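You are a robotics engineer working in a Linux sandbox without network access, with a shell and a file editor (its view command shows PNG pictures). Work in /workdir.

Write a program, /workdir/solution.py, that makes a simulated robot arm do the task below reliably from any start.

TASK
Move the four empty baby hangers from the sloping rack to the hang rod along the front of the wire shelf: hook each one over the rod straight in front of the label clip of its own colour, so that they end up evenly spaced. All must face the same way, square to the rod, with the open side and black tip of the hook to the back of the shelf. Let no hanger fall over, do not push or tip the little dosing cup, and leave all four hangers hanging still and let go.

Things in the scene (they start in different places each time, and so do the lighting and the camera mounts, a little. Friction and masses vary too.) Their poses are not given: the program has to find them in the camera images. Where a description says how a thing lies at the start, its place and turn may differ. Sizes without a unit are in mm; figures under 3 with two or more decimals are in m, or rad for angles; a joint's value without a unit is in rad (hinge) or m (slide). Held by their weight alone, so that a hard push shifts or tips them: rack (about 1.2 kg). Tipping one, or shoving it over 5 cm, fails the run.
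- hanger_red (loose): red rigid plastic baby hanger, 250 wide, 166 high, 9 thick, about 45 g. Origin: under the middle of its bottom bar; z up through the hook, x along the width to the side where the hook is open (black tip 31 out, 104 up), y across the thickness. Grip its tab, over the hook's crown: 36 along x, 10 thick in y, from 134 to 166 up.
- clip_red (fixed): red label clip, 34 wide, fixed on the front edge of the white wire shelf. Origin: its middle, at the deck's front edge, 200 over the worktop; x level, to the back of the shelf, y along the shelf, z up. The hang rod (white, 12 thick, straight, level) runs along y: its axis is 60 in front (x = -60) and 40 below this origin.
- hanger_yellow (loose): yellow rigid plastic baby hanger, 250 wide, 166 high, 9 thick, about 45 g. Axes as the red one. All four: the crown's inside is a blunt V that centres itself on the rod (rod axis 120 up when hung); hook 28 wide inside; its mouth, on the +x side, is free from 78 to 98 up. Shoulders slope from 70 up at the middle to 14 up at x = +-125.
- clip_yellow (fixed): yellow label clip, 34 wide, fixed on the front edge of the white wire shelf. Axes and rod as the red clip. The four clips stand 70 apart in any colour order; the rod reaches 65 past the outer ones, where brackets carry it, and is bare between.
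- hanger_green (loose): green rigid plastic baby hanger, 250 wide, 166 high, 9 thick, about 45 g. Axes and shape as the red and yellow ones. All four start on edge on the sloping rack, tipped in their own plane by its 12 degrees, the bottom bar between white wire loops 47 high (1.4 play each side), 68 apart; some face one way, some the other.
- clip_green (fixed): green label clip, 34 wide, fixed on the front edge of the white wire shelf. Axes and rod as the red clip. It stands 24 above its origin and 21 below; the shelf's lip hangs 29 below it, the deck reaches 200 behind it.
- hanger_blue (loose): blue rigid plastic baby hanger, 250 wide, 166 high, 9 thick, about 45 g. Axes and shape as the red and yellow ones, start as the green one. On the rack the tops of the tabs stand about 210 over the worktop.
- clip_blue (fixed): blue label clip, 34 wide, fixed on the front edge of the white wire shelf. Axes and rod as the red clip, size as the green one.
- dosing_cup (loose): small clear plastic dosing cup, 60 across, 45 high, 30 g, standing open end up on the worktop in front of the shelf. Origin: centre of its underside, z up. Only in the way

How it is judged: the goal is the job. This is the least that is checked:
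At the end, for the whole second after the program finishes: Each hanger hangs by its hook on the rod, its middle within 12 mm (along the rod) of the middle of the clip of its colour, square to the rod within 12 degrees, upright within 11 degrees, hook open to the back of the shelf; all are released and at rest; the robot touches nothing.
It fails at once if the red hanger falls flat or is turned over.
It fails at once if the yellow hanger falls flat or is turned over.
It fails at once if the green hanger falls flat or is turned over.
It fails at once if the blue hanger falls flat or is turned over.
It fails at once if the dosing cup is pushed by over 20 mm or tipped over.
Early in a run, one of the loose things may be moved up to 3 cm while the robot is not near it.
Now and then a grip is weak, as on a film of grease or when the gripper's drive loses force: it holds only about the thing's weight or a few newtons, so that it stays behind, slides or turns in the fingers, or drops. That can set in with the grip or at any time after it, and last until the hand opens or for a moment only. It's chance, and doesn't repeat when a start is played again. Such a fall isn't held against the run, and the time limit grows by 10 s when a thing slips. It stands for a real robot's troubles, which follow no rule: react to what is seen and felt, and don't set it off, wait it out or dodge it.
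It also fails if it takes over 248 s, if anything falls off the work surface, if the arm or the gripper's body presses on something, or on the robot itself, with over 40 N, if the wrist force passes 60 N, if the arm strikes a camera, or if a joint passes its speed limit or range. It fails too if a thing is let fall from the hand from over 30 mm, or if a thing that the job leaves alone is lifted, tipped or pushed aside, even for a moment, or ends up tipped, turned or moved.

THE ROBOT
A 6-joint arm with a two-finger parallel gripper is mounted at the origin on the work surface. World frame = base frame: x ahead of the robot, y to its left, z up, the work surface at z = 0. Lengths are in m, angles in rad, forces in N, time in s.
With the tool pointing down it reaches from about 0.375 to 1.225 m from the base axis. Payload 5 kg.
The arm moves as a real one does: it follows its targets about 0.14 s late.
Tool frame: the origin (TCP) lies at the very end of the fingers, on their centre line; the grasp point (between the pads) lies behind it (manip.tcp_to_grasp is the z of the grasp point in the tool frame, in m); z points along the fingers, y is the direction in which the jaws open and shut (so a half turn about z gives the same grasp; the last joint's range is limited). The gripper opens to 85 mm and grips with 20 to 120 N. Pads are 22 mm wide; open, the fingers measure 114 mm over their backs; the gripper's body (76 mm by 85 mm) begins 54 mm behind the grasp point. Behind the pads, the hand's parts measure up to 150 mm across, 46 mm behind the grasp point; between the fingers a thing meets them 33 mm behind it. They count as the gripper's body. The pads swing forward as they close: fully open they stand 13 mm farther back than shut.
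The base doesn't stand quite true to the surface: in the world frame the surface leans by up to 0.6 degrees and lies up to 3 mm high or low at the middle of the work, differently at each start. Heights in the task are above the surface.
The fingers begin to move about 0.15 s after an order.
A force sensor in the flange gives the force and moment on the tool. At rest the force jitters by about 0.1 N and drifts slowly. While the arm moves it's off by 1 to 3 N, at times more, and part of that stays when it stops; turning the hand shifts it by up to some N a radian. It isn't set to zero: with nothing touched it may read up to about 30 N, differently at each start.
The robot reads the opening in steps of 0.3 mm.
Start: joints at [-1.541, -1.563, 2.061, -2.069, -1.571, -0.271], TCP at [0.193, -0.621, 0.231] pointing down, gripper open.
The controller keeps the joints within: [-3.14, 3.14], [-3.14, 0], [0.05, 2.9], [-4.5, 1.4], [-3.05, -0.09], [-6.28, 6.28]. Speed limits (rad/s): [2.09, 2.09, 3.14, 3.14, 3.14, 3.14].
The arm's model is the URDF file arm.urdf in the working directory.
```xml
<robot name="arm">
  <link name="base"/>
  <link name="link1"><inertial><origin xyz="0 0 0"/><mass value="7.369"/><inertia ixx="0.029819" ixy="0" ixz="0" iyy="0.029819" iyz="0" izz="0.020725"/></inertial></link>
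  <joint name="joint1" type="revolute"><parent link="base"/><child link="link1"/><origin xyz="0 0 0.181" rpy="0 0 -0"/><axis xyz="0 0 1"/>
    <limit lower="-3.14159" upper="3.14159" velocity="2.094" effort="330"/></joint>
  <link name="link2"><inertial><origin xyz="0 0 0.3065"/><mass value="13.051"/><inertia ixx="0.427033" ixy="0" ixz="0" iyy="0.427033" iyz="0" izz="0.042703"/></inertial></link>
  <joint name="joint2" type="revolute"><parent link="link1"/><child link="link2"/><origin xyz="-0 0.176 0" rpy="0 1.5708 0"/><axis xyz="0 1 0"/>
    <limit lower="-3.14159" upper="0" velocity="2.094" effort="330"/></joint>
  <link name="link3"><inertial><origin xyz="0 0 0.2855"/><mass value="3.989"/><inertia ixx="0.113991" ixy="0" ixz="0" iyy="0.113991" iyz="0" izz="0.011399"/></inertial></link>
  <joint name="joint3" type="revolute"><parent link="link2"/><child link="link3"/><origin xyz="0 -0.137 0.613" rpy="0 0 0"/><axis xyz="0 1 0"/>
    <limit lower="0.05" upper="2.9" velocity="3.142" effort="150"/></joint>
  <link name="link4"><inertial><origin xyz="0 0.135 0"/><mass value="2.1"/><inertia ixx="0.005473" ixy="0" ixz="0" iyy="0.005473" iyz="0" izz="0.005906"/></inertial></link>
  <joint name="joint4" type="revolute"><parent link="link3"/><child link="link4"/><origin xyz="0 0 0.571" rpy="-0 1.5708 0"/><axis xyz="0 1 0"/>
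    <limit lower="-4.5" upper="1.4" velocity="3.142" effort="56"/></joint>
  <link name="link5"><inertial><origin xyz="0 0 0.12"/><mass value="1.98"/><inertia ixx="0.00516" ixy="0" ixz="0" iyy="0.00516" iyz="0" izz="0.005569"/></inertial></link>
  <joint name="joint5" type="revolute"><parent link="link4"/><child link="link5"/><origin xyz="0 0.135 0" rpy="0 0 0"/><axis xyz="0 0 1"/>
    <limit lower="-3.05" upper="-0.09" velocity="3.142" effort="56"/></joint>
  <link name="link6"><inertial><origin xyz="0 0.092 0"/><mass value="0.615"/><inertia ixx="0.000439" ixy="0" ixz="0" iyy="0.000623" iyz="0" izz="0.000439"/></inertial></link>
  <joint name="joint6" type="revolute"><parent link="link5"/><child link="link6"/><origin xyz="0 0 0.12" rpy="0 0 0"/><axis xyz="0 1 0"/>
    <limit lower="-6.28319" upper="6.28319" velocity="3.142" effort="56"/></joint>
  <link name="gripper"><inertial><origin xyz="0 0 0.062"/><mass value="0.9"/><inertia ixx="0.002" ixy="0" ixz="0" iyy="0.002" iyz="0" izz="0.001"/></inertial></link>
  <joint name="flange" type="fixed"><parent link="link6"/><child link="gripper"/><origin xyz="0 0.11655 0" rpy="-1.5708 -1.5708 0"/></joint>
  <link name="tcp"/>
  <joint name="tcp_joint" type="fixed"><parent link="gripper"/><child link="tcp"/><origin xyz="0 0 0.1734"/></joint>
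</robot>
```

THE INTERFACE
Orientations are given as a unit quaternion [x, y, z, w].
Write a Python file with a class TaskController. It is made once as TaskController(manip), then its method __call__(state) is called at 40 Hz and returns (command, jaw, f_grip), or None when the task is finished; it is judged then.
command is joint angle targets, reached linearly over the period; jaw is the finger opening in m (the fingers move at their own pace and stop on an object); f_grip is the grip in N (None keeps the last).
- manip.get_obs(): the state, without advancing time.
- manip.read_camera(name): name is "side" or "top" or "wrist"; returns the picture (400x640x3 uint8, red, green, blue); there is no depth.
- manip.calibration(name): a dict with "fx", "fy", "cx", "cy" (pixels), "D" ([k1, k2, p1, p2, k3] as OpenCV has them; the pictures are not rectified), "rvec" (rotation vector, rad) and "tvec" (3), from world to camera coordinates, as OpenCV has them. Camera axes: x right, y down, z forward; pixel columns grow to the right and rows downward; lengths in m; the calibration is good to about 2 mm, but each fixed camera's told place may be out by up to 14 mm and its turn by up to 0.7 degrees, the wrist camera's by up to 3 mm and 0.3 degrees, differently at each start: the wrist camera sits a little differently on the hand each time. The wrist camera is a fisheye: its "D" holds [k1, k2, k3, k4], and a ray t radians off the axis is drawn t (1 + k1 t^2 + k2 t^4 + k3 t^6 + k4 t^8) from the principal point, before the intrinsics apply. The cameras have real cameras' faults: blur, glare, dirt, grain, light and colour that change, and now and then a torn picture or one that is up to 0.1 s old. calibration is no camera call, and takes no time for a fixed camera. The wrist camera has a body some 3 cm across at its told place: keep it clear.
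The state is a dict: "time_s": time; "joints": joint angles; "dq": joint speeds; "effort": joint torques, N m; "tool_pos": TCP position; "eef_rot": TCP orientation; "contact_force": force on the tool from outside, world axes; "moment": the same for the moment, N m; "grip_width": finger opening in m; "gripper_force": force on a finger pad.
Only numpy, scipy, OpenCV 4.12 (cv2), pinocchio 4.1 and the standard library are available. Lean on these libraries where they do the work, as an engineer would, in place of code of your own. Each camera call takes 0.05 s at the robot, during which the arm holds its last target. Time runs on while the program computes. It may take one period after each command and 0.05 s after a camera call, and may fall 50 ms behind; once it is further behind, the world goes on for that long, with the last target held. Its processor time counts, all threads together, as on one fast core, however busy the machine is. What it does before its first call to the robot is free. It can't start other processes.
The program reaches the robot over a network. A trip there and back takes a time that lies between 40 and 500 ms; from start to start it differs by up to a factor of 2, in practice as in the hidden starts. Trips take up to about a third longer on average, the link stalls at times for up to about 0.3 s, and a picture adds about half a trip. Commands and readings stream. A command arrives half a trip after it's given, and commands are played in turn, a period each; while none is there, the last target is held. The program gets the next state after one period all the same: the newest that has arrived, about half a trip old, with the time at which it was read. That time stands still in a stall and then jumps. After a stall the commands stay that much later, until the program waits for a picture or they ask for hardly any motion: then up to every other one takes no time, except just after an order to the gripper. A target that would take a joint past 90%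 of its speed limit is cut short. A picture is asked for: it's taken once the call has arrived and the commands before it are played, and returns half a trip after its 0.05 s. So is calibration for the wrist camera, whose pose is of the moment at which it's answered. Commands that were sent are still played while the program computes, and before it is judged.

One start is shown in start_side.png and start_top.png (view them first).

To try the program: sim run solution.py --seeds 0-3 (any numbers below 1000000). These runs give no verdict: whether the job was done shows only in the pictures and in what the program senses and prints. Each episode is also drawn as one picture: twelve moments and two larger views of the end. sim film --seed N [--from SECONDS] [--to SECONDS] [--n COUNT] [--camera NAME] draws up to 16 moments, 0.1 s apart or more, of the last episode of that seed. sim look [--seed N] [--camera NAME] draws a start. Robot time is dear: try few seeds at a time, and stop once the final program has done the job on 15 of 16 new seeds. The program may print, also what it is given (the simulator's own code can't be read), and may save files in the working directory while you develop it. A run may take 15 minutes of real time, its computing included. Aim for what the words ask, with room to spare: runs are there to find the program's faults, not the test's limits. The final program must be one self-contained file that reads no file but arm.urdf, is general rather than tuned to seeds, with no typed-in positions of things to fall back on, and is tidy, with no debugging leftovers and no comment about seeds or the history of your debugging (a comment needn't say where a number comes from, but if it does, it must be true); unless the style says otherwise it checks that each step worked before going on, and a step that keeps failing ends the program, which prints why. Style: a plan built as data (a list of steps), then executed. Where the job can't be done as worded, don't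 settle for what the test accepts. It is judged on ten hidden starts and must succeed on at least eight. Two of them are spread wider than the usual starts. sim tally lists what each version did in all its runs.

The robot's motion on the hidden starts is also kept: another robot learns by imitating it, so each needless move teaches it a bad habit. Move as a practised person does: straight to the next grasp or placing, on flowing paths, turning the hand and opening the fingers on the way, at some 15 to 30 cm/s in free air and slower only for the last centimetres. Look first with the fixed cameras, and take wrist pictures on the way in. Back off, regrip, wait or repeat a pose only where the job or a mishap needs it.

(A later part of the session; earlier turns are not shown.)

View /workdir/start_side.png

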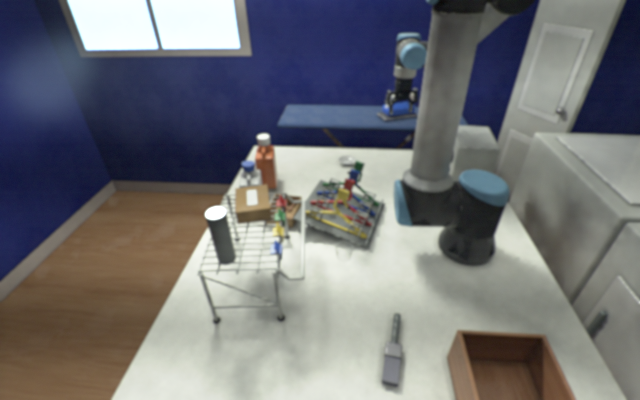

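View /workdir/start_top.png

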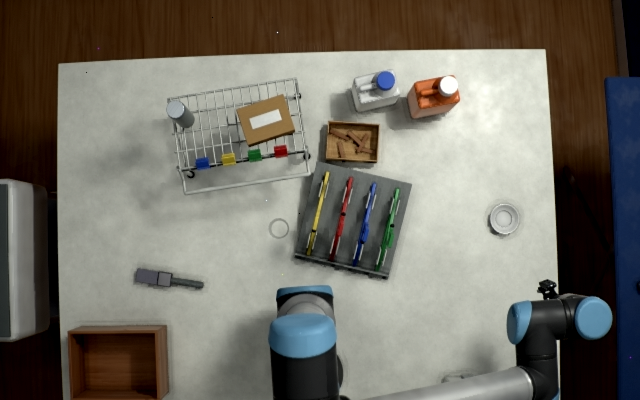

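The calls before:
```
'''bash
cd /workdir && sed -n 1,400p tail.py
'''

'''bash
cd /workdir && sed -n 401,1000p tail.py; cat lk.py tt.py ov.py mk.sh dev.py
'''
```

```text


# ---------------------------------------------------------------- motion

FREE, NEAR, FINE = 0.26, 0.12, 0.05     # speeds in free air, near things, and at the very end
TURN_RATE = 1.9
SMOOTHING = np.hanning(17)[1:-1] / np.hanning(17).sum()
JOINT_LOW = np.array([-3.14, -3.14, 0.05, -4.5, -3.05, -6.28]) + 0.03
JOINT_HIGH = np.array([3.14, 0.0, 2.9, 1.4, -0.09, 6.28]) - 0.03
JOINT_ZERO = np.array([0, 0, 0, 0, 0, 0.0135])   # from a multi-view calibration with the wrist camera
JOINT_STEP = 0.8 * DT * np.array([2.09, 2.09, 3.14, 3.14, 3.14, 3.14])
# Balls (x, y, z, radius) that cover the hand in the tool frame: fingers, links, body, wrist, camera.
HAND_BALLS = np.array([(0, -35, -15, 14), (0, 35, -15, 14), (0, -48, -68, 25), (0, 48, -68, 25),
                       (0, 0, -100, 43), (0, 0, -145, 45), (0, 0, -195, 50), (0, 0, -245, 52),
                       (0, 0, -290, 62), (66, 20, -142, 28)]) / 1000


class StepFailed(Exception):
    """A step did not work; the message says why."""


class Arm:
    """Kinematics, and smooth paths through tool poses."""

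    def __init__(self):
        self.model = pin.buildModelFromUrdf("arm.urdf")
        self.data = self.model.createData()
        self.tcp = self.model.getFrameId("tcp")

    def tool(self, q):
        pin.framesForwardKinematics(self.model, self.data, q + JOINT_ZERO)
        return self.data.oMf[self.tcp].homogeneous.copy()

    def solve(self, T, q):
        for _ in range(12):
            error = pin.log6(pin.SE3(inv(self.tool(q)) @ T)).vector
            if np.abs(error).max() < 1e-5:
                if np.all((q > JOINT_LOW) & (q < JOINT_HIGH)):
                    return q
                break
            jacobian = pin.computeFrameJacobian(self.model, self.data, q + JOINT_ZERO, self.tcp)
            q = q + np.linalg.solve(jacobian, error)
        raise StepFailed(f"the hand cannot reach {T[:3, 3].round(3)}")

    def path(self, q, legs):
        """Joint targets, one a period, that flow from q through the legs' (tool pose, speed)."""
        points, times = [coords(self.tool(q) @ POINT_DOWN)], [0.0]
        for T, speed in legs:
            point = coords(T @ POINT_DOWN)
            point[3:] = np.unwrap([points[-1][3:], point[3:]], axis=0)[1]
            change = point - points[-1]
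            times.append(times[-1] + max(np.linalg.norm(change[:3]) / speed, DT,
                                         np.linalg.norm(change[3:]) / TURN_RATE))
            points.append(point)
        track = PchipInterpolator(times, points)(np.linspace(0, times[-1], int(times[-1] / DT) + 2))
        track = np.pad(track, ((len(SMOOTHING) // 2,) * 2, (0, 0)), mode="edge")
        for point in convolve1d(track, SMOOTHING, axis=0, mode="nearest"):
            goal = self.solve(pose(*point) @ POINT_DOWN, q)
            parts = int(np.max(np.abs(goal - q) / JOINT_STEP)) + 1
            yield from np.linspace(q, goal, parts + 1)[1:]
            q = goal

    def flight(self, q, start, goal, rise):
        """Legs of an arc between two tool poses, turning the way the last joint has room for."""
        now = self.tool(q)
        turn = wrap(heading(goal) - heading(start))
        last_joint = (q[5] + wrap(bearing(goal) - bearing(now))
                      - wrap(heading(start) - heading(now)) - turn)
        if abs(last_joint) > 5.6:
            turn += np.sign(last_joint) * 2 * np.pi
        a, b = coords(start @ POINT_DOWN), coords(goal @ POINT_DOWN)
        b[3] = a[3] + turn
        middle = (a + b) / 2
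        middle[2] = max(a[2], b[2]) + rise * np.linalg.norm(b[:2] - a[:2])
        return [(pose(*middle) @ POINT_DOWN, FREE), (goal, FREE)]

    def try_path(self, q, legs, obstacles, held=None):
        """The joints at the end of the legs, or None if hand or held hanger would hit something."""
        try:
            path = list(self.path(q, legs))
        except StepFailed:
            return None
        for q in path[::3] + path[-1:]:
            tool = self.tool(q)
            shoulder, elbow, wrist, knuckle = (self.data.oMi[k].translation for k in (2, 3, 4, 5))
            centres = np.vstack([apply(tool, HAND_BALLS[:, :3]), wrist, knuckle])
            radii = np.r_[HAND_BALLS[:, 3], 0.06, 0.06]
            if np.any(centres[2:, 2] < radii[2:]):
                return None
            if held is not None:
                bars = apply(tool @ held, HANGER.edges[::24, 0])
                centres, radii = np.vstack([centres, bars]), np.r_[radii, np.full(len(bars), 0.004)]
            hub = self.data.oMi[1].translation
            body = np.vstack([np.linspace([0, 0, 0], hub, 4), np.linspace(hub, shoulder, 4),
                              np.linspace(shoulder, (shoulder + elbow) / 2, 5)])
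            if (np.any(obstacles.query(centres)[0] < radii)
                    or np.any(cKDTree(body).query(centres)[0] < radii + 0.09)):
                return None
        return path[-1]


def raised(T, height):
    return pose(z=height) @ T


def heading(T):
    return np.arctan2(T[1, 0], T[0, 0])


def bearing(T):
    return np.arctan2(T[1, 3], T[0, 3])


def wrap(angle):
    return (angle + np.pi) % (2 * np.pi) - np.pi


# ---------------------------------------------------------------- the task

GRIP_FORCE, PINCH_FORCE = 20.0, 60.0
JAW_WIDE, JAW_OPEN, JAW_EMPTY, JAW_SHUT = 0.056, 0.038, 0.005, 0.0
HAND_ON_TAB = pose(z=0.132) @ POINT_DOWN    # the tool in a hanger's frame, camera over the tip
CARRY_HEIGHT = 0.228                        # of a hanger's bottom bar: over the tabs and clips
# The rod's way through a hanger's frame (x, z): over the shoulder, then through the hook's mouth.
WAY_TO_MOUTH = [(0.178, -0.020), (0.165, 0.035), (0.125, 0.064), (0.062, 0.071)]
WAY_INTO_HOOK = [(0.031, 0.078), (0.012, 0.089), (0.002, 0.102)]
SEAT = (0.001, ROD_WHEN_HUNG - 0.0045)      # let go just short of the crown, which centres itself
CUP_CLEARANCE = CUP_RADIUS + 0.006          # from the cup's axis to a hanger's plane
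MAX_SIDESTEP, MAX_TILT, MAX_SCOOP = 0.006, np.radians(6), np.radians(25)
POISED = 0.060                              # height over its slot at which a hanger clears the loops
BUMP_FORCE = 7.0
SETTLE = 0.2
ATTEMPTS = 4

Step = namedtuple("Step", "action colour", defaults=(None,))


class HangerLost(StepFailed):
    """The hanger is not where it was thought to be."""


def steps(colour, *actions):
    return [Step(action, colour) for action in actions]


def transfer(colour):
    return steps(colour, "approach", "grasp", "carry", "align", "hook", "release")


class TaskController:
    """Runs a list of steps. A step yields commands if it moves, and may return further steps."""

    def __init__(self, manip):
        self.manip, self.arm = manip, Arm()
        self.state = self.q = self.home = None
        self.jaw, self.squeeze = 0.085, GRIP_FORCE
        self.top_lens = self.wrist_lens = self.mount = None
        self.hangers = {}           # colour: pose in the world, when last seen or let go
        self.evidence = {}          # colour: how sure it is that the tip is on that pose's +x side
        self.slots = {}             # colour: its pose when it last stood on the rack
        self.on_rod = set()
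        self.unchecked = set()      # hangers that were let go and have not been seen since
        self.grip = None            # the held hanger's pose in the tool frame
        self.shelf = self.top_shelf = None      # in the world, and as the top camera places it
        self.lanes = {}             # colour: its clip's y in the shelf's frame
        self.cup = None             # x, y in the shelf's frame
        self.shelf_measured = self.rack_measured = False
        self.stand = None           # how a pinched hanger gets to the rack: legs, and its slot
        self.program = self.run()

    def __call__(self, state):
        self.state = state
        if self.q is None:
            self.q = np.array(state["joints"])
            self.home = self.hand
        return next(self.program, None)

    def run(self):
        plan, failures = [Step("calibrate"), Step("survey")], Counter()
        while plan:
            step = plan.pop(0)
            try:
                outcome = getattr(self, step.action)(step.colour)
                if inspect.isgenerator(outcome):
                    outcome = yield from outcome
                plan[:0] = outcome or []
            except StepFailed as failure:
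                print(f"Step {' '.join(filter(None, step))} failed: {failure}.")
                failures[step] += 1
                if failures[step] == ATTEMPTS:
                    print(f"Giving up: that step has failed {ATTEMPTS} times.")
                    return
                plan = self.replan(plan, step, failure)
        print("All four hangers hang on the rod.")

    def replan(self, plan, step, failure):
        """The plan after a failed step."""
        colour = step.colour
        others = [s for s in plan if s.colour != colour]
        if step.action in ("find", "pinch"):
            # The next hanger goes first: that frees a slot and may clear the way.
            after = next((i + 1 for i, s in enumerate(others) if s.action == "release"), 0)
            return others[:after] + steps(colour, "find") + others[after:]
        if isinstance(failure, HangerLost):
            self.grip = None
            left_behind = np.linalg.norm((self.hand - self.hangers[colour])[:2, 3]) < 0.1
            if step.action == "carry" and left_behind:
                return transfer(colour) + others
            return steps(colour, "find") + others
        if step.action in ("grasp", "carry") and self.grip is None:
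            return transfer(colour) + others
        if step.action == "hook":
            return steps(colour, "back_out", "align", "hook") + plan
        return [step] + plan

    # ---- moving and looking

    @property
    def hand(self):
        return self.arm.tool(self.q)

    def hold(self, seconds):
        for _ in range(round(seconds / DT)):
            yield self.q, self.jaw, self.squeeze

    def wait_for(self, condition, seconds=2.0):
        for _ in range(round(seconds / DT)):
            if condition():
                return True
            yield from self.hold(DT)
        return False

    def move(self, legs, stop=lambda: False):
        """Follow the legs; returns False if the stop condition ended the move early."""
        for q in list(self.arm.path(self.q, legs)):
            stride, self.q = q - self.q, q
            yield self.q, self.jaw, self.squeeze
            lost = self.grip is not None and self.state["grip_width"] < JAW_EMPTY
            if lost or stop():
                for share in np.linspace(0.8, 0.2, 4):
                    self.q = self.q + share * stride
                    yield self.q, self.jaw, self.squeeze
                if lost:
                    raise HangerLost("it slipped out of the fingers")
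                return False
        return True

    def fly_to(self, goal):
        """Take the empty hand to a pose, first drawing it up if it is among the tabs."""
        start = self.hand
        legs = []
        if start[2, 3] < CARRY_HEIGHT - 0.005:
            start = start @ pose(z=start[2, 3] - CARRY_HEIGHT)
            legs = [(start, 0.2)]
        yield from self.move(legs + self.arm.flight(self.q, start, goal, 0.05))

    def close_on(self, width, force):
        """Shut the fingers on something of this width, and make sure that they hold it."""
        opening, self.jaw, self.squeeze = self.jaw, JAW_SHUT, force
        if not (yield from self.wait_for(lambda: abs(self.state["grip_width"] - width) < 0.004
                                         and self.state["gripper_force"] > force / 2)):
            yield from self.let_go(opening)
            raise StepFailed("the fingers have no firm hold of the tab")

    def let_go(self, opening):
        width, self.jaw = self.state["grip_width"], opening
        if not (yield from self.wait_for(
                lambda: self.state["grip_width"] > min(width + 0.002, opening - 0.002))):
            raise StepFailed("the fingers do not open")
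        self.grip = None

    def bump_guard(self):
        """A stop condition: the force on the hand has changed since now."""
        free = np.array(self.manip.get_obs()["contact_force"])
        return lambda: np.linalg.norm(self.state["contact_force"] - free) > BUMP_FORCE

    def look_top(self):
        return View(self.manip.read_camera("top"), self.top_lens, camera_pose(self.top_lens))

    def look_wrist(self):
        """A wrist picture, and the tool's pose when it was taken. The arm must be at rest."""
        image = self.manip.read_camera("wrist")
        tool = self.arm.tool(self.manip.get_obs()["joints"])
        return View(image, self.wrist_lens, tool @ self.mount), tool

    def weigh_tip(self, view, colour, T):
        """Add a picture's evidence on the tip's side; returns the pose, turned round if need be."""
        total = self.evidence.get(colour, 0.0) + tip_evidence(view, T)
        self.evidence[colour] = abs(total)
        return T if total >= 0 else T @ HALF_TURN

    def sight_hanger(self, view, colour, reach, height_sigma):
        """Measure an upright hanger near its last known pose; returns whether it was seen."""
        parts, known = [Part(HANGER, colour)], self.hangers[colour]
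        T = search_level(view, parts, known, reach)
        height_sigma += 0.2 * np.linalg.norm((T - known)[:2, 3])
        sigma = [0.01, 0.01, height_sigma, 0.03, 0.03 if colour in self.on_rod else 0.008, 0.02]
        slope = 0.0 if colour in self.on_rod else RACK_SLOPE

        def measure(T):
            return fit(view, parts, T, levelled(T, -np.sign(T[2, 0]) * slope), sigma)

        T, match = measure(T)
        if match > 0.35:
            turned = self.weigh_tip(view, colour, T)
            if turned is not T:
                T, match = measure(turned)
            self.hangers[colour] = T
        return match > 0.5

    def sight_rack(self, view):
        """Measure all hangers in the first close view, and so the top camera's error too."""
        before = dict(self.hangers)
        seen = [colour for colour in HUES if self.sight_hanger(view, colour, 0.05, 0.005)]
        if len(seen) < 3:
            self.hangers = before
            raise StepFailed("the wrist camera does not see the hangers")
        shift = np.median([(self.hangers[c] - before[c])[:3, 3] for c in seen], axis=0)
        self.shelf = pose(*shift[:2]) @ self.shelf
        for colour in HUES:
            T = self.hangers[colour] if colour in seen else pose(*shift) @ self.hangers[colour]
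            self.hangers[colour] = raised(T, RACK_HEIGHT + shift[2] - T[2, 3])
        self.slots, self.rack_measured = dict(self.hangers), True

    def check_hung(self, view, shelf):
        """Measure the newly hung hangers that show; returns steps for any that hang askew."""
        repairs = []
        for colour in sorted(self.unchecked):
            rod = shelf @ pose(y=self.lanes[colour]) @ ROD
            T, match = find_hung(view, colour, rod, 0.03)
            if match < 0.45:
                continue
            self.unchecked.remove(colour)
            self.hangers[colour] = self.shelf @ inv(shelf) @ T
            y, yaw, pitch = coords(inv(rod) @ T @ pose(z=ROD_WHEN_HUNG))[[1, 3, 4]]
            print(f"The {colour} hanger hangs {1000 * y:+.0f} mm from its clip, turned "
                  f"{np.degrees(yaw):+.0f} and tilted {np.degrees(pitch):+.0f} degrees.")
            if abs(y) > 0.011 or max(abs(yaw), abs(pitch)) > np.radians(10):
                repairs += transfer(colour)
        return repairs

    # ---- poses

    def grasp_pose(self, colour):
        """The grasp nearest the hand's heading; until the clips are measured, one that sees them."""
        options = [self.hangers[colour] @ turn @ HAND_ON_TAB for turn in (np.eye(4), HALF_TURN)]
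        if not self.shelf_measured:
            return options[0]
        return max(options, key=lambda T: T[:3, 0] @ self.hand[:3, 0])

    def seat(self, colour):
        """Where a hanger is to hang: y along the shelf, then tilt and lift to spare the cup.

        A hung hanger's bar is lower than the cup's rim. It steps aside if a few millimetres do;
        otherwise it is tilted about the rod and let go with its bar just over the rim.
        """
        y, overlap = self.lanes[colour], CUP_HEIGHT - (SHELF_HEIGHT + ROD[2, 3] - ROD_WHEN_HUNG)
        if self.cup is None:
            return y, 0.0, overlap
        ahead, aside = ROD[0, 3] - self.cup[0], y - self.cup[1]
        if abs(aside) >= CUP_CLEARANCE or ahead > 0.120 + CUP_RADIUS:
            return y, 0.0, 0.0
        if abs(aside) >= CUP_CLEARANCE - MAX_SIDESTEP:
            return self.cup[1] + np.sign(aside) * CUP_CLEARANCE, 0.0, 0.0
        rim = max(ahead - np.sqrt(CUP_RADIUS ** 2 - max(abs(aside) - 0.005, 0) ** 2), 0.001)
        tilt = min(np.arctan(overlap / rim), MAX_TILT, rim / ROD_WHEN_HUNG)
        return y, tilt, max(overlap - rim * np.tan(tilt), 0.0)

    def hand_at(self, y, x, z, tilt=0.0):
        """The tool pose that puts the rod, at y along the shelf, at (x, z) in the held hanger."""
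        return self.shelf @ pose(y=y) @ ROD @ pose(pitch=tilt) @ pose(x=-x, z=-z) @ inv(self.grip)

    # ---- steps

    def calibrate(self, _):
        """Read the lenses, and correct the wrist camera's place from where it sees the pads."""
        self.top_lens = self.manip.calibration("top")
        self.wrist_lens = self.manip.calibration("wrist")
        self.mount = inv(self.arm.tool(self.q - JOINT_ZERO)) @ camera_pose(self.wrist_lens)
        view, tool = self.look_wrist()
        pads, match = fit(view, [Part(OPEN_PADS, "dark")], tool, tool,
                          [0.002, 0.002, 0.001, 1e-4, 1e-4, 1e-4], radii=(8, 6, 4, 3, 2))
        if match > 0.2:
            self.mount = inv(pads) @ view.camera
        else:
            print("The pads do not show clearly: the wrist camera is taken to be where it is told.")

    def survey(self, _):
        """Find everything from above, and plan: hangers that need no half turn go first."""
        top = self.look_top()
        shelf, hangers = find_shelf(top), find_racked(top)
        if shelf is None or hangers is None:
            raise StepFailed("the top camera does not see the clips and the hangers")
        self.top_shelf, self.lanes = shelf
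        self.shelf = self.top_shelf
        self.cup = find_cup(top, self.top_shelf)
        self.hangers = {colour: self.weigh_tip(top, colour, T) for colour, T in hangers.items()}
        order = sorted(HUES, key=lambda c: (self.hangers[c][:3, 0] @ self.shelf[:3, 0] < 0,
                                            np.linalg.norm((self.hangers[c] - self.shelf)[:2, 3])))
        return [step for colour in order for step in transfer(colour)] + [Step("withdraw")]
```

```text

    def approach(self, colour):
        """Stop over the hanger's tab and measure it; check the last hanger and the cup from above."""
        self.jaw = JAW_OPEN
        hover = self.grasp_pose(colour) @ pose(z=-0.07 if self.rack_measured else -0.10)
        if not np.allclose(hover, self.hand, atol=0.003):
            yield from self.fly_to(hover)
        repairs = []
        if (self.unchecked and colour not in self.on_rod) or not self.rack_measured:
            top = self.look_top()
            cup = find_cup(top, self.top_shelf)
            if cup is not None and (self.cup is None or not self.on_rod
                                    or np.linalg.norm(cup - self.cup) > 0.008):
                self.cup = cup
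            repairs = self.check_hung(top, self.top_shelf)
        else:
            yield from self.hold(SETTLE)
        for _ in range(2):
            view, _ = self.look_wrist()
            if not self.rack_measured:
                self.sight_rack(view)
            if self.sight_hanger(view, colour, 0.035, 0.0012):
                break
        else:
            raise HangerLost("it is not where it was last seen")
        if repairs or self.grasp_pose(colour)[:3, 0] @ hover[:3, 0] < 0:
            return repairs + steps(colour, "approach")

    def grasp(self, colour):
        hand = self.grasp_pose(colour)
        yield from self.move([(hand @ pose(z=-0.045), NEAR), (hand @ pose(z=-0.015), NEAR), (hand, FINE)])
        yield from self.close_on(0.010, GRIP_FORCE)
        self.grip = inv(hand) @ self.hangers[colour]

    def way_in(self, colour):
        """Tool poses down a lane to the hook's mouth; scooped if the robot's base leaves no room."""
        y = self.seat(colour)[0]
        rear_end = apply(self.hand_at(y, *WAY_TO_MOUTH[0]) @ self.grip, (-0.125, 0, 0))
        scoop = np.interp(np.linalg.norm(rear_end[:2]), (0.14, 0.18), (MAX_SCOOP, 0))
        return [self.hand_at(y, *point, scoop * share)
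                for point, share in zip(WAY_TO_MOUTH, (1, 1, 0.6, 0))]

    def carry(self, colour):
        """Lift the hanger out, and bring it down in its lane with its shoulder under the rod."""
        hanger, hand = self.hangers[colour], self.hand
        if colour in self.on_rod:
            y = (inv(self.shelf) @ hanger)[1, 3]
            legs = [(self.hand_at(y, *point), NEAR) for point in (WAY_TO_MOUTH + WAY_INTO_HOOK)[::-1]]
        else:
            self.slots = {c: hanger if abs((inv(T) @ hanger)[1, 3]) < RACK_PITCH / 2 else T
                          for c, T in self.slots.items()}
            up = unit(np.array([0, 0, 1]) - hanger[2, 1] * hanger[:3, 1])
            legs = [(pose(*0.015 * up) @ hand, 0.07), (pose(*0.065 * up) @ hand, 0.18)]
        way = self.way_in(colour)
        start = pose(*(legs[-1][0] @ self.grip)[:2, 3], CARRY_HEIGHT, heading(hanger)) @ inv(self.grip)
        end = raised(way[0], max(start[2, 3] - way[0][2, 3], 0.02))
        rounding = 0.08 * (end - start)[:2, 3]
        start, end = pose(*rounding) @ start, pose(*-rounding) @ end
        legs += [(start, FREE)] + self.arm.flight(self.q, start, end, 0.07)
        legs += zip(way, (FREE, FREE, 0.22, 0.15))

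        def slack_at_lift_off():
            return self.state["gripper_force"] < GRIP_FORCE / 2 and (self.hand - hand)[2, 3] < 0.012

        if not (yield from self.move(legs, stop=slack_at_lift_off)):
            yield from self.let_go(JAW_OPEN)
            raise StepFailed("the grip went slack as it lifted")
        self.on_rod.discard(colour)
        yield from self.hold(SETTLE)

    def align(self, colour):
        """Measure how the hanger sits in the fingers, and the clips if the camera faces them."""
        view, tool = self.look_wrist()
        if self.manip.get_obs()["grip_width"] < JAW_EMPTY:
            raise HangerLost("it slipped out of the fingers")
        if tool[:3, 0] @ self.shelf[:3, 0] > 0:
            parts = clip_parts(self.lanes)
            T = self.shelf if self.shelf_measured else search_level(view, parts, self.shelf, 0.035)
            T, match = fit(view, parts, T, levelled(T), [0.005, 0.005, 0.004, 0.02, 0.006, 0.006])
            if match > 0.45:
                self.shelf, self.shelf_measured = T, True
            elif not self.shelf_measured:
                raise StepFailed("the wrist camera does not see the clips")
        if self.cup is None:
            self.cup = find_cup(view, self.shelf)
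        view.blockers = [(SHUT_FINGERS, tool)]
        T, match = find_held(view, colour, tool @ self.grip)
        if match < 0.45:
            raise StepFailed("the held hanger is not seen clearly")
        self.grip = inv(tool) @ T

    def hook(self, colour):
        """Pass the hook's mouth over the rod and lower it, stopping if it bumps on the way."""
        y, tilt, lift = self.seat(colour)
        if tilt:
            print(f"The cup stands under the {colour} hanger's place: its bar will rest on the rim.")
        way = [self.hand_at(y, *point) for point in WAY_INTO_HOOK[:-1]]
        way += [self.hand_at(y, *WAY_INTO_HOOK[-1], tilt), self.hand_at(y, SEAT[0], SEAT[1] - lift, tilt)]
        legs = list(zip(way, (0.10, 0.09, 0.07, 0.04)))
        mouth = self.hand_at(y, *WAY_TO_MOUTH[-1])
        if np.abs(mouth - self.hand)[1:3, 3].max() > 0.006:
            legs.insert(0, (self.hand_at(y, 0.050, 0.073), 0.08))
        done = yield from self.move(legs, stop=self.bump_guard())
        if not done and np.linalg.norm(self.state["tool_pos"] - way[-1][:3, 3]) > 0.010:
            raise StepFailed("the hanger bumped into something")

    def back_out(self, colour):
        """Draw the held hanger back the way it came, to where it can be measured again."""
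        y, x = self.seat(colour)[0], (inv(self.hand @ self.grip) @ self.shelf @ ROD)[0, 3]
        way = [point for point in WAY_INTO_HOOK[::-1] if point[0] > x] + WAY_TO_MOUTH[-1:]
        yield from self.move([(self.hand_at(y, *point), FINE) for point in way])
        yield from self.hold(SETTLE)

    def release(self, colour):
        self.hangers[colour] = self.hand @ self.grip
        yield from self.let_go(JAW_OPEN)
        self.on_rod.add(colour)
        self.unchecked.add(colour)

    def withdraw(self, _):
        """Draw the hand clear, and check the hangers that have not been seen hanging yet."""
        if self.hand[2, 3] < CARRY_HEIGHT + 0.01:
            yield from self.move([(self.hand @ pose(z=-0.08), 0.2)])
            yield from self.hold(SETTLE)
        view, _ = self.look_wrist()
        newest = sorted(self.unchecked)
        repairs = self.check_hung(view, self.shelf)
        repairs += [Step("find", colour) for colour in sorted(self.unchecked)]
        if repairs:
            return repairs + [Step("withdraw")]
        return [Step("watch", colour) for colour in newest]

    def watch(self, colour):
        """Wait until two pictures in a row show the hanger in the same pose."""
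        for _ in range(8):
            before = self.hangers[colour]
            rod = levelled(before @ pose(z=ROD_WHEN_HUNG))
            self.hangers[colour], _ = find_hung(self.look_wrist()[0], colour, rod, 0.006)
            if np.abs(coords(inv(before) @ self.hangers[colour])[3:]).max() < np.radians(1.5):
                return
        raise StepFailed("it keeps swinging")

    # ---- steps for a hanger that was dropped

    def find(self, colour):
        """Draw the arm aside and look for the hanger: on the rod, on the rack, or lying."""
        self.jaw = JAW_OPEN
        self.on_rod.discard(colour)
        self.unchecked.discard(colour)
        yield from self.fly_to(raised(self.home, 0.05))
        top, parts = self.look_top(), [Part(HANGER, colour)]
        to_world = pose(*(self.shelf - self.top_shelf)[:3, 3])
        hung, hung_match = find_hung(top, colour, self.top_shelf @ ROD, 0.16)
        starts = [search_level(top, parts, inv(to_world) @ T, 0.02) for T in self.slots.values()]
        racked, racked_match = max((fit(top, parts, T, T, LEVEL_SIGMA, radii=(3, 2, 2)) for T in starts),
                                   key=lambda result: result[1])
        lying, lying_match = find_lying(top, colour)
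        match = max(hung_match, racked_match, lying_match)
        if match < 0.35:
            raise StepFailed("the top camera does not see it")
        if match == lying_match:
            self.hangers[colour] = to_world @ lying
            return steps(colour, "pinch", "stand_up") + transfer(colour)
        if match == racked_match:
            self.evidence[colour] = 0.0
            self.hangers[colour] = to_world @ self.weigh_tip(top, colour, racked)
            return transfer(colour)
        self.on_rod.add(colour)
        self.hangers[colour] = to_world @ hung
        if abs((inv(self.top_shelf) @ hung)[1, 3] - self.lanes[colour]) > 0.009:
            return transfer(colour)

    def obstacles(self, colour):
        """Points on the shelf with its load, the cup, the rack's loops and the other hangers."""
        along, height = span(0.175, 0.008), -SHELF_HEIGHT * np.linspace(0, 1, 25)
        shelf = [grid([ROD[0, 3]], along, [ROD[2, 3]]), grid([-0.04, -0.02], [-0.17, 0.17], [-0.02]),
                 grid([-0.005], along, [-0.03, 0.02]), grid([0.0], [-0.175, 0.175], height),
                 grid(0.11 + span(0.09, 0.03), along[::2], [0.0, 0.06])]
        if self.cup is not None:
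            shelf.append(grid(self.cup[0] + span(0.025, 0.0125), self.cup[1] + span(0.025, 0.0125),
                              np.array([0.015, 0.03, CUP_HEIGHT]) - SHELF_HEIGHT))
        loops = grid(np.r_[span(0.02, 0.01) - 0.078, span(0.02, 0.01) + 0.078], [0.0], [0.02, 0.045])
        points = [apply(self.shelf, part.reshape(-1, 3)) for part in shelf]
        points += [apply(T, loops.reshape(-1, 3)) for T in self.slots.values()]
        points += [apply(T, HANGER.edges[::4, 0]) for c, T in self.hangers.items() if c != colour]
        return cKDTree(np.vstack(points))

    def plan_pinch(self, colour):
        """Search for a clear way to pinch a lying hanger's tab by its edges and stand it in a slot.

        The hand leans towards the hanger's top, so that it still comes from above once the
        hanger is upright. Returns the legs to the pinch, the legs from there, and the slot.
        """
        hanger, obstacles = self.hangers[colour], self.obstacles(colour)
        face_up = hanger @ pose(*TAB, roll=-np.sign(hanger[2, 1]) * np.pi / 2)
        towards_top = np.sign(face_up[:3, 1] @ hanger[:3, 2])
        for lean, camera in itertools.product(np.radians([40, 28, 50, 16]), (-1, 1)):
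            hand = (face_up @ pose(y=-0.006 * towards_top, z=0.011 * np.sin(lean) - 0.0035,
                                   roll=-towards_top * lean)
                    @ pose(yaw=camera * towards_top * np.pi / 2) @ POINT_DOWN)
            near = hand @ pose(z=-0.05)
            over = raised(near, 0.30 - near[2, 3])
            down = self.arm.flight(self.q, self.hand, over, 0.0)
            down += [(near, 0.2), (hand @ pose(z=-0.012), 0.08), (hand, 0.015)]
            q = self.arm.try_path(self.q, down, obstacles)
            if q is None:
                continue
            grip = inv(hand) @ hanger
            for (lift, slide), turn in itertools.product(
                    ((0.06, 0.0), (0.06, 0.07), (0.015, 0.07), (0.015, 0.14)), (0, 0.8, -0.8)):
                out = pose(*(self.shelf @ pose(yaw=turn))[:3, 0] * -slide) @ raised(hand, lift)
                high = raised(out, 0.40 - out[2, 3])
                up = [(raised(hand, lift), FINE), (out, 0.1), (raised(out, 0.04), 0.1), (high, 0.2)]
                q_high = self.arm.try_path(q, up, obstacles, grip)
                if q_high is not None:
                    break
            else:
                continue
            for slot, facing in itertools.product(self.slots.values(), (np.eye(4), HALF_TURN)):
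                slot = raised(slot @ pose(x=0.003 * np.sign(slot[2, 0])), 0.008) @ facing
                poised, over = (raised(slot, z) @ inv(grip) for z in (POISED, 0.20))
                across = self.arm.flight(q_high, high, over, 0.0) + [(poised, 0.15)]
                q_poised = self.arm.try_path(q_high, across, obstacles, grip)
                inside = [(slot @ inv(grip), NEAR)]
                if q_poised is not None and self.arm.try_path(q_poised, inside, obstacles) is not None:
                    return down, up + across, slot
        raise StepFailed("the hand has no clear way to pick it up where it lies")

    def pinch(self, colour):
        """Measure the lying hanger from above, and take its tab by the edges."""
        self.jaw, parts, T = JAW_WIDE, [Part(HANGER, colour)], self.hangers[colour]
        over = pose(*apply(T, MIDDLE)[:2], 0.30, heading(self.shelf)) @ pose(x=-0.03) @ POINT_DOWN
        yield from self.fly_to(over)
        yield from self.hold(SETTLE)
        view, _ = self.look_wrist()
        T = search(view, parts, [pose(x, y, z) @ T for x, y, z in itertools.product(
            span(0.012, 0.004), span(0.012, 0.004), span(0.04, 0.01))])
        T, match = fit(view, parts, T, T, [0.01, 0.02, 0.01, 0.2, 0.1, 0.2], MIDDLE, (10, 8, 6, 4, 3, 2, 2))
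        worktop = self.shelf[2, 3] - SHELF_HEIGHT
        flat = pose(*T[:2, 3], worktop + 0.005, heading(T), roll=np.sign(T[2, 1]) * np.pi / 2)
        flat, flat_match = fit(view, parts, T, flat, [0.01, 3e-4, 0.01, 1e-3, 0.1, 1e-3], MIDDLE)
        if flat_match > match - 0.15:
            T, match = flat, flat_match
        if match < 0.4:
            raise StepFailed("the wrist camera does not see it clearly")
        self.hangers[colour] = T
        down, *self.stand = self.plan_pinch(colour)
        yield from self.move(down[:-2])
        yield from self.hold(0.4)
        yield from self.move(down[-2:], stop=self.bump_guard())
        yield from self.close_on(0.036, PINCH_FORCE)
        self.grip = inv(self.hand) @ T

    def stand_up(self, colour):
        """Turn the pinched hanger upright, lower it between the rack's loops and let it go."""
        legs, slot = self.stand
        yield from self.move(legs)
        yield from self.hold(SETTLE)
        view, tool = self.look_wrist()
        parts, tab = [Part(HANGER, colour)], pose(*TAB)
        T = search(view, parts, [tool @ self.grip @ tab @ pose(roll=roll) @ inv(tab)
                                 for roll in span(0.3, 0.015)])
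        T, match = fit(view, parts, T, T, [0.001, 0.002, 0.002, 0.01, 0.01, 0.05], TAB)
        if match > 0.4:
            self.grip = inv(tool) @ T
        for nudge in (0.0, 0.003, -0.003):
            goal = slot @ pose(y=nudge) @ inv(self.grip)
            way = [(raised(goal, POISED - 0.008), FINE), (raised(goal, 0.025), 0.02), (goal, FINE)]
            if (yield from self.move(way, stop=self.bump_guard())):
                break
            yield from self.move([(raised(goal, POISED), FINE)])
            yield from self.hold(0.5)
        else:
            self.stand = [(self.hand, FINE)], slot
            raise StepFailed("it does not go between the loops")
        yield from self.hold(SETTLE)
        yield from self.let_go(JAW_WIDE)
        self.hangers[colour], self.evidence[colour] = raised(slot, -0.008), 2.0
        back = self.hand @ pose(z=-0.03)
        yield from self.move([(back, NEAR), (raised(back, 0.08), FREE)])
from ov import *
import glob
cal=pickle.load(open('data/r_15112321.pkl','rb'))['cal_top'];np.set_printoptions(precision=2)
for f in sorted(glob.glob('data/look_*')):
    top=View(cv2.imread(f)[...,::-1],cal,camera_pose(cal));S=find_shelf(top);H=find_racked(top)
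    if S is None or H is None:print(f,'FAIL',S is None,H is None);continue
    c=find_cup(top,S[0]);P=np.array(sorted([coords(T)[[1,0,3]].tolist() for T in H.values()]))
    print(f[10:13],coords(S[0])[[0,1,3]],P.mean(0)[[1,0,2]],np.round(np.linalg.norm(np.diff(P[:,:2],axis=0),axis=1)*1e3),c,np.array([tip_evidence(top,T) for T in H.values()]).round(1))
from ov import *
import glob,solution,time
np.set_printoptions(precision=3)
f0=solution.fit
def f(*a,**k):
    r=f0(*a,**k);print('%.2f'%r[1],end=' ');return r
solution.fit=f
for fn in sorted(glob.glob('data/r_*'))[int(sys.argv[1]):]:
    d=pickle.load(open(fn,'rb'));im=[p for p in d['pics'] if p['name']=='top'][0]['im'];cal=d['cal_top']
    print(fn[5:15],end=' ');top=View(im,cal,camera_pose(cal))
    S=find_shelf(top);t=time.time();H=find_racked(top);t=time.time()-t
    print(find_cup(top,S[0]),round(t,2),coords(S[0])[[0,1,3]],coords(H['red'])[[0,1,3]],[round(float(tip_evidence(top,k,T)),1) for k,T in H.items()])
import sys,pickle
from solution import *
np.set_printoptions(precision=1,suppress=True,linewidth=190);arm=Arm();k=np.r_[[1e3]*3,[57.3]*3]
def draw(v,img,items,box,f):
    x,y,w,h=box;im=cv2.resize(img[y:y+h,x:x+w,::-1],None,fx=f,fy=f,interpolation=cv2.INTER_CUBIC)
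    for sh,T in items:
        P=sh.outline(v.eye(T))[0]
        if sh is HANGER:P=np.r_[P,BLACK_TIP[None]]
        for u in v.project(apply(T,P)):cv2.circle(im,tuple(np.round((u-(x,y)+.5)*f-.5).astype(int)),1,(255,0,255),-1)
    return im
if __name__=='__main__':
  o=[]
  for n in('r_14431151','r_14524125'):
    L=pickle.load(open('data/%s.pkl'%n,'rb'));P=L['pics']
    V=lambda p:View(p['im'],L['cal_wrist'],arm.tool(p['st']['joints'])@p['mount'])
    v=V(P[2]);o.append(draw(v,P[2]['im'],[(HANGER,P[3]['hangers']['green'])],(265,70,75,240),4))
    for i in(3,):
        p=P[i];v=V(p);T=arm.tool(p['st']['joints'])@p['grip']
        T2,m=fit(v,[Part(HANGER,'green')],T,T,[.01,.01,.02,.05,.05,.05],TAB);print(coords(inv(T@pose(*TAB))@T2@pose(*TAB))*k,m)
        o.append(draw(v,p['im'],[(HANGER,T)],(255,70,75,240),4))
    p=P[-1];v=V(p);T=p['shelf']@pose(y=p['lanes']['blue'])@ROD@pose(z=-.12)
    o.append(draw(v,p['im'],[(HANGER,T),(CLIP,p['shelf']@pose(y=p['lanes']['blue']))],(265,70,75,240),4))
  cv2.imwrite('pics/z.png',np.hstack(o))
cat head.py tail.py > solution.py; cat solution.py dev.py > trial.py


# ---- development logging (not part of the solution)
import pickle, time, os
np.set_printoptions(precision=4, suppress=True, linewidth=170)
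_Base = TaskController
class _Spy:
    def __init__(s, m, log): s.m, s.log, s.tcp_to_grasp = m, log, m.tcp_to_grasp
    def get_obs(s): return s.m.get_obs()
    def calibration(s, n):
        c = s.m.calibration(n); s.log['cal_' + n] = c; return c
    def read_camera(s, n):
        im = s.m.read_camera(n); o = s.owner
        s.log['pics'].append(dict(name=n, im=im, st=s.m.get_obs(), q=o.q, mount=getattr(o, 'mount', None), grip=o.grip, shelf=o.shelf, lanes=o.lanes, hangers=dict(o.hangers or {})))
        return im
class TaskController(_Base):
    def __init__(s, m):
        s.log = dict(pics=[], st=[]); spy = _Spy(m, s.log); spy.owner = s
        super().__init__(spy)
    def __call__(s, st):
        r = None
        try:
            r = super().__call__(st)
            s.log['st'].append((st, r))
        finally:
            if r is None:
                name = 'r_%d' % (time.time_ns() // 1000000 % 10**8); print('log', name)
                pickle.dump(s.log, open('/workdir/data/%s.pkl' % name, 'wb'))
        return r
```

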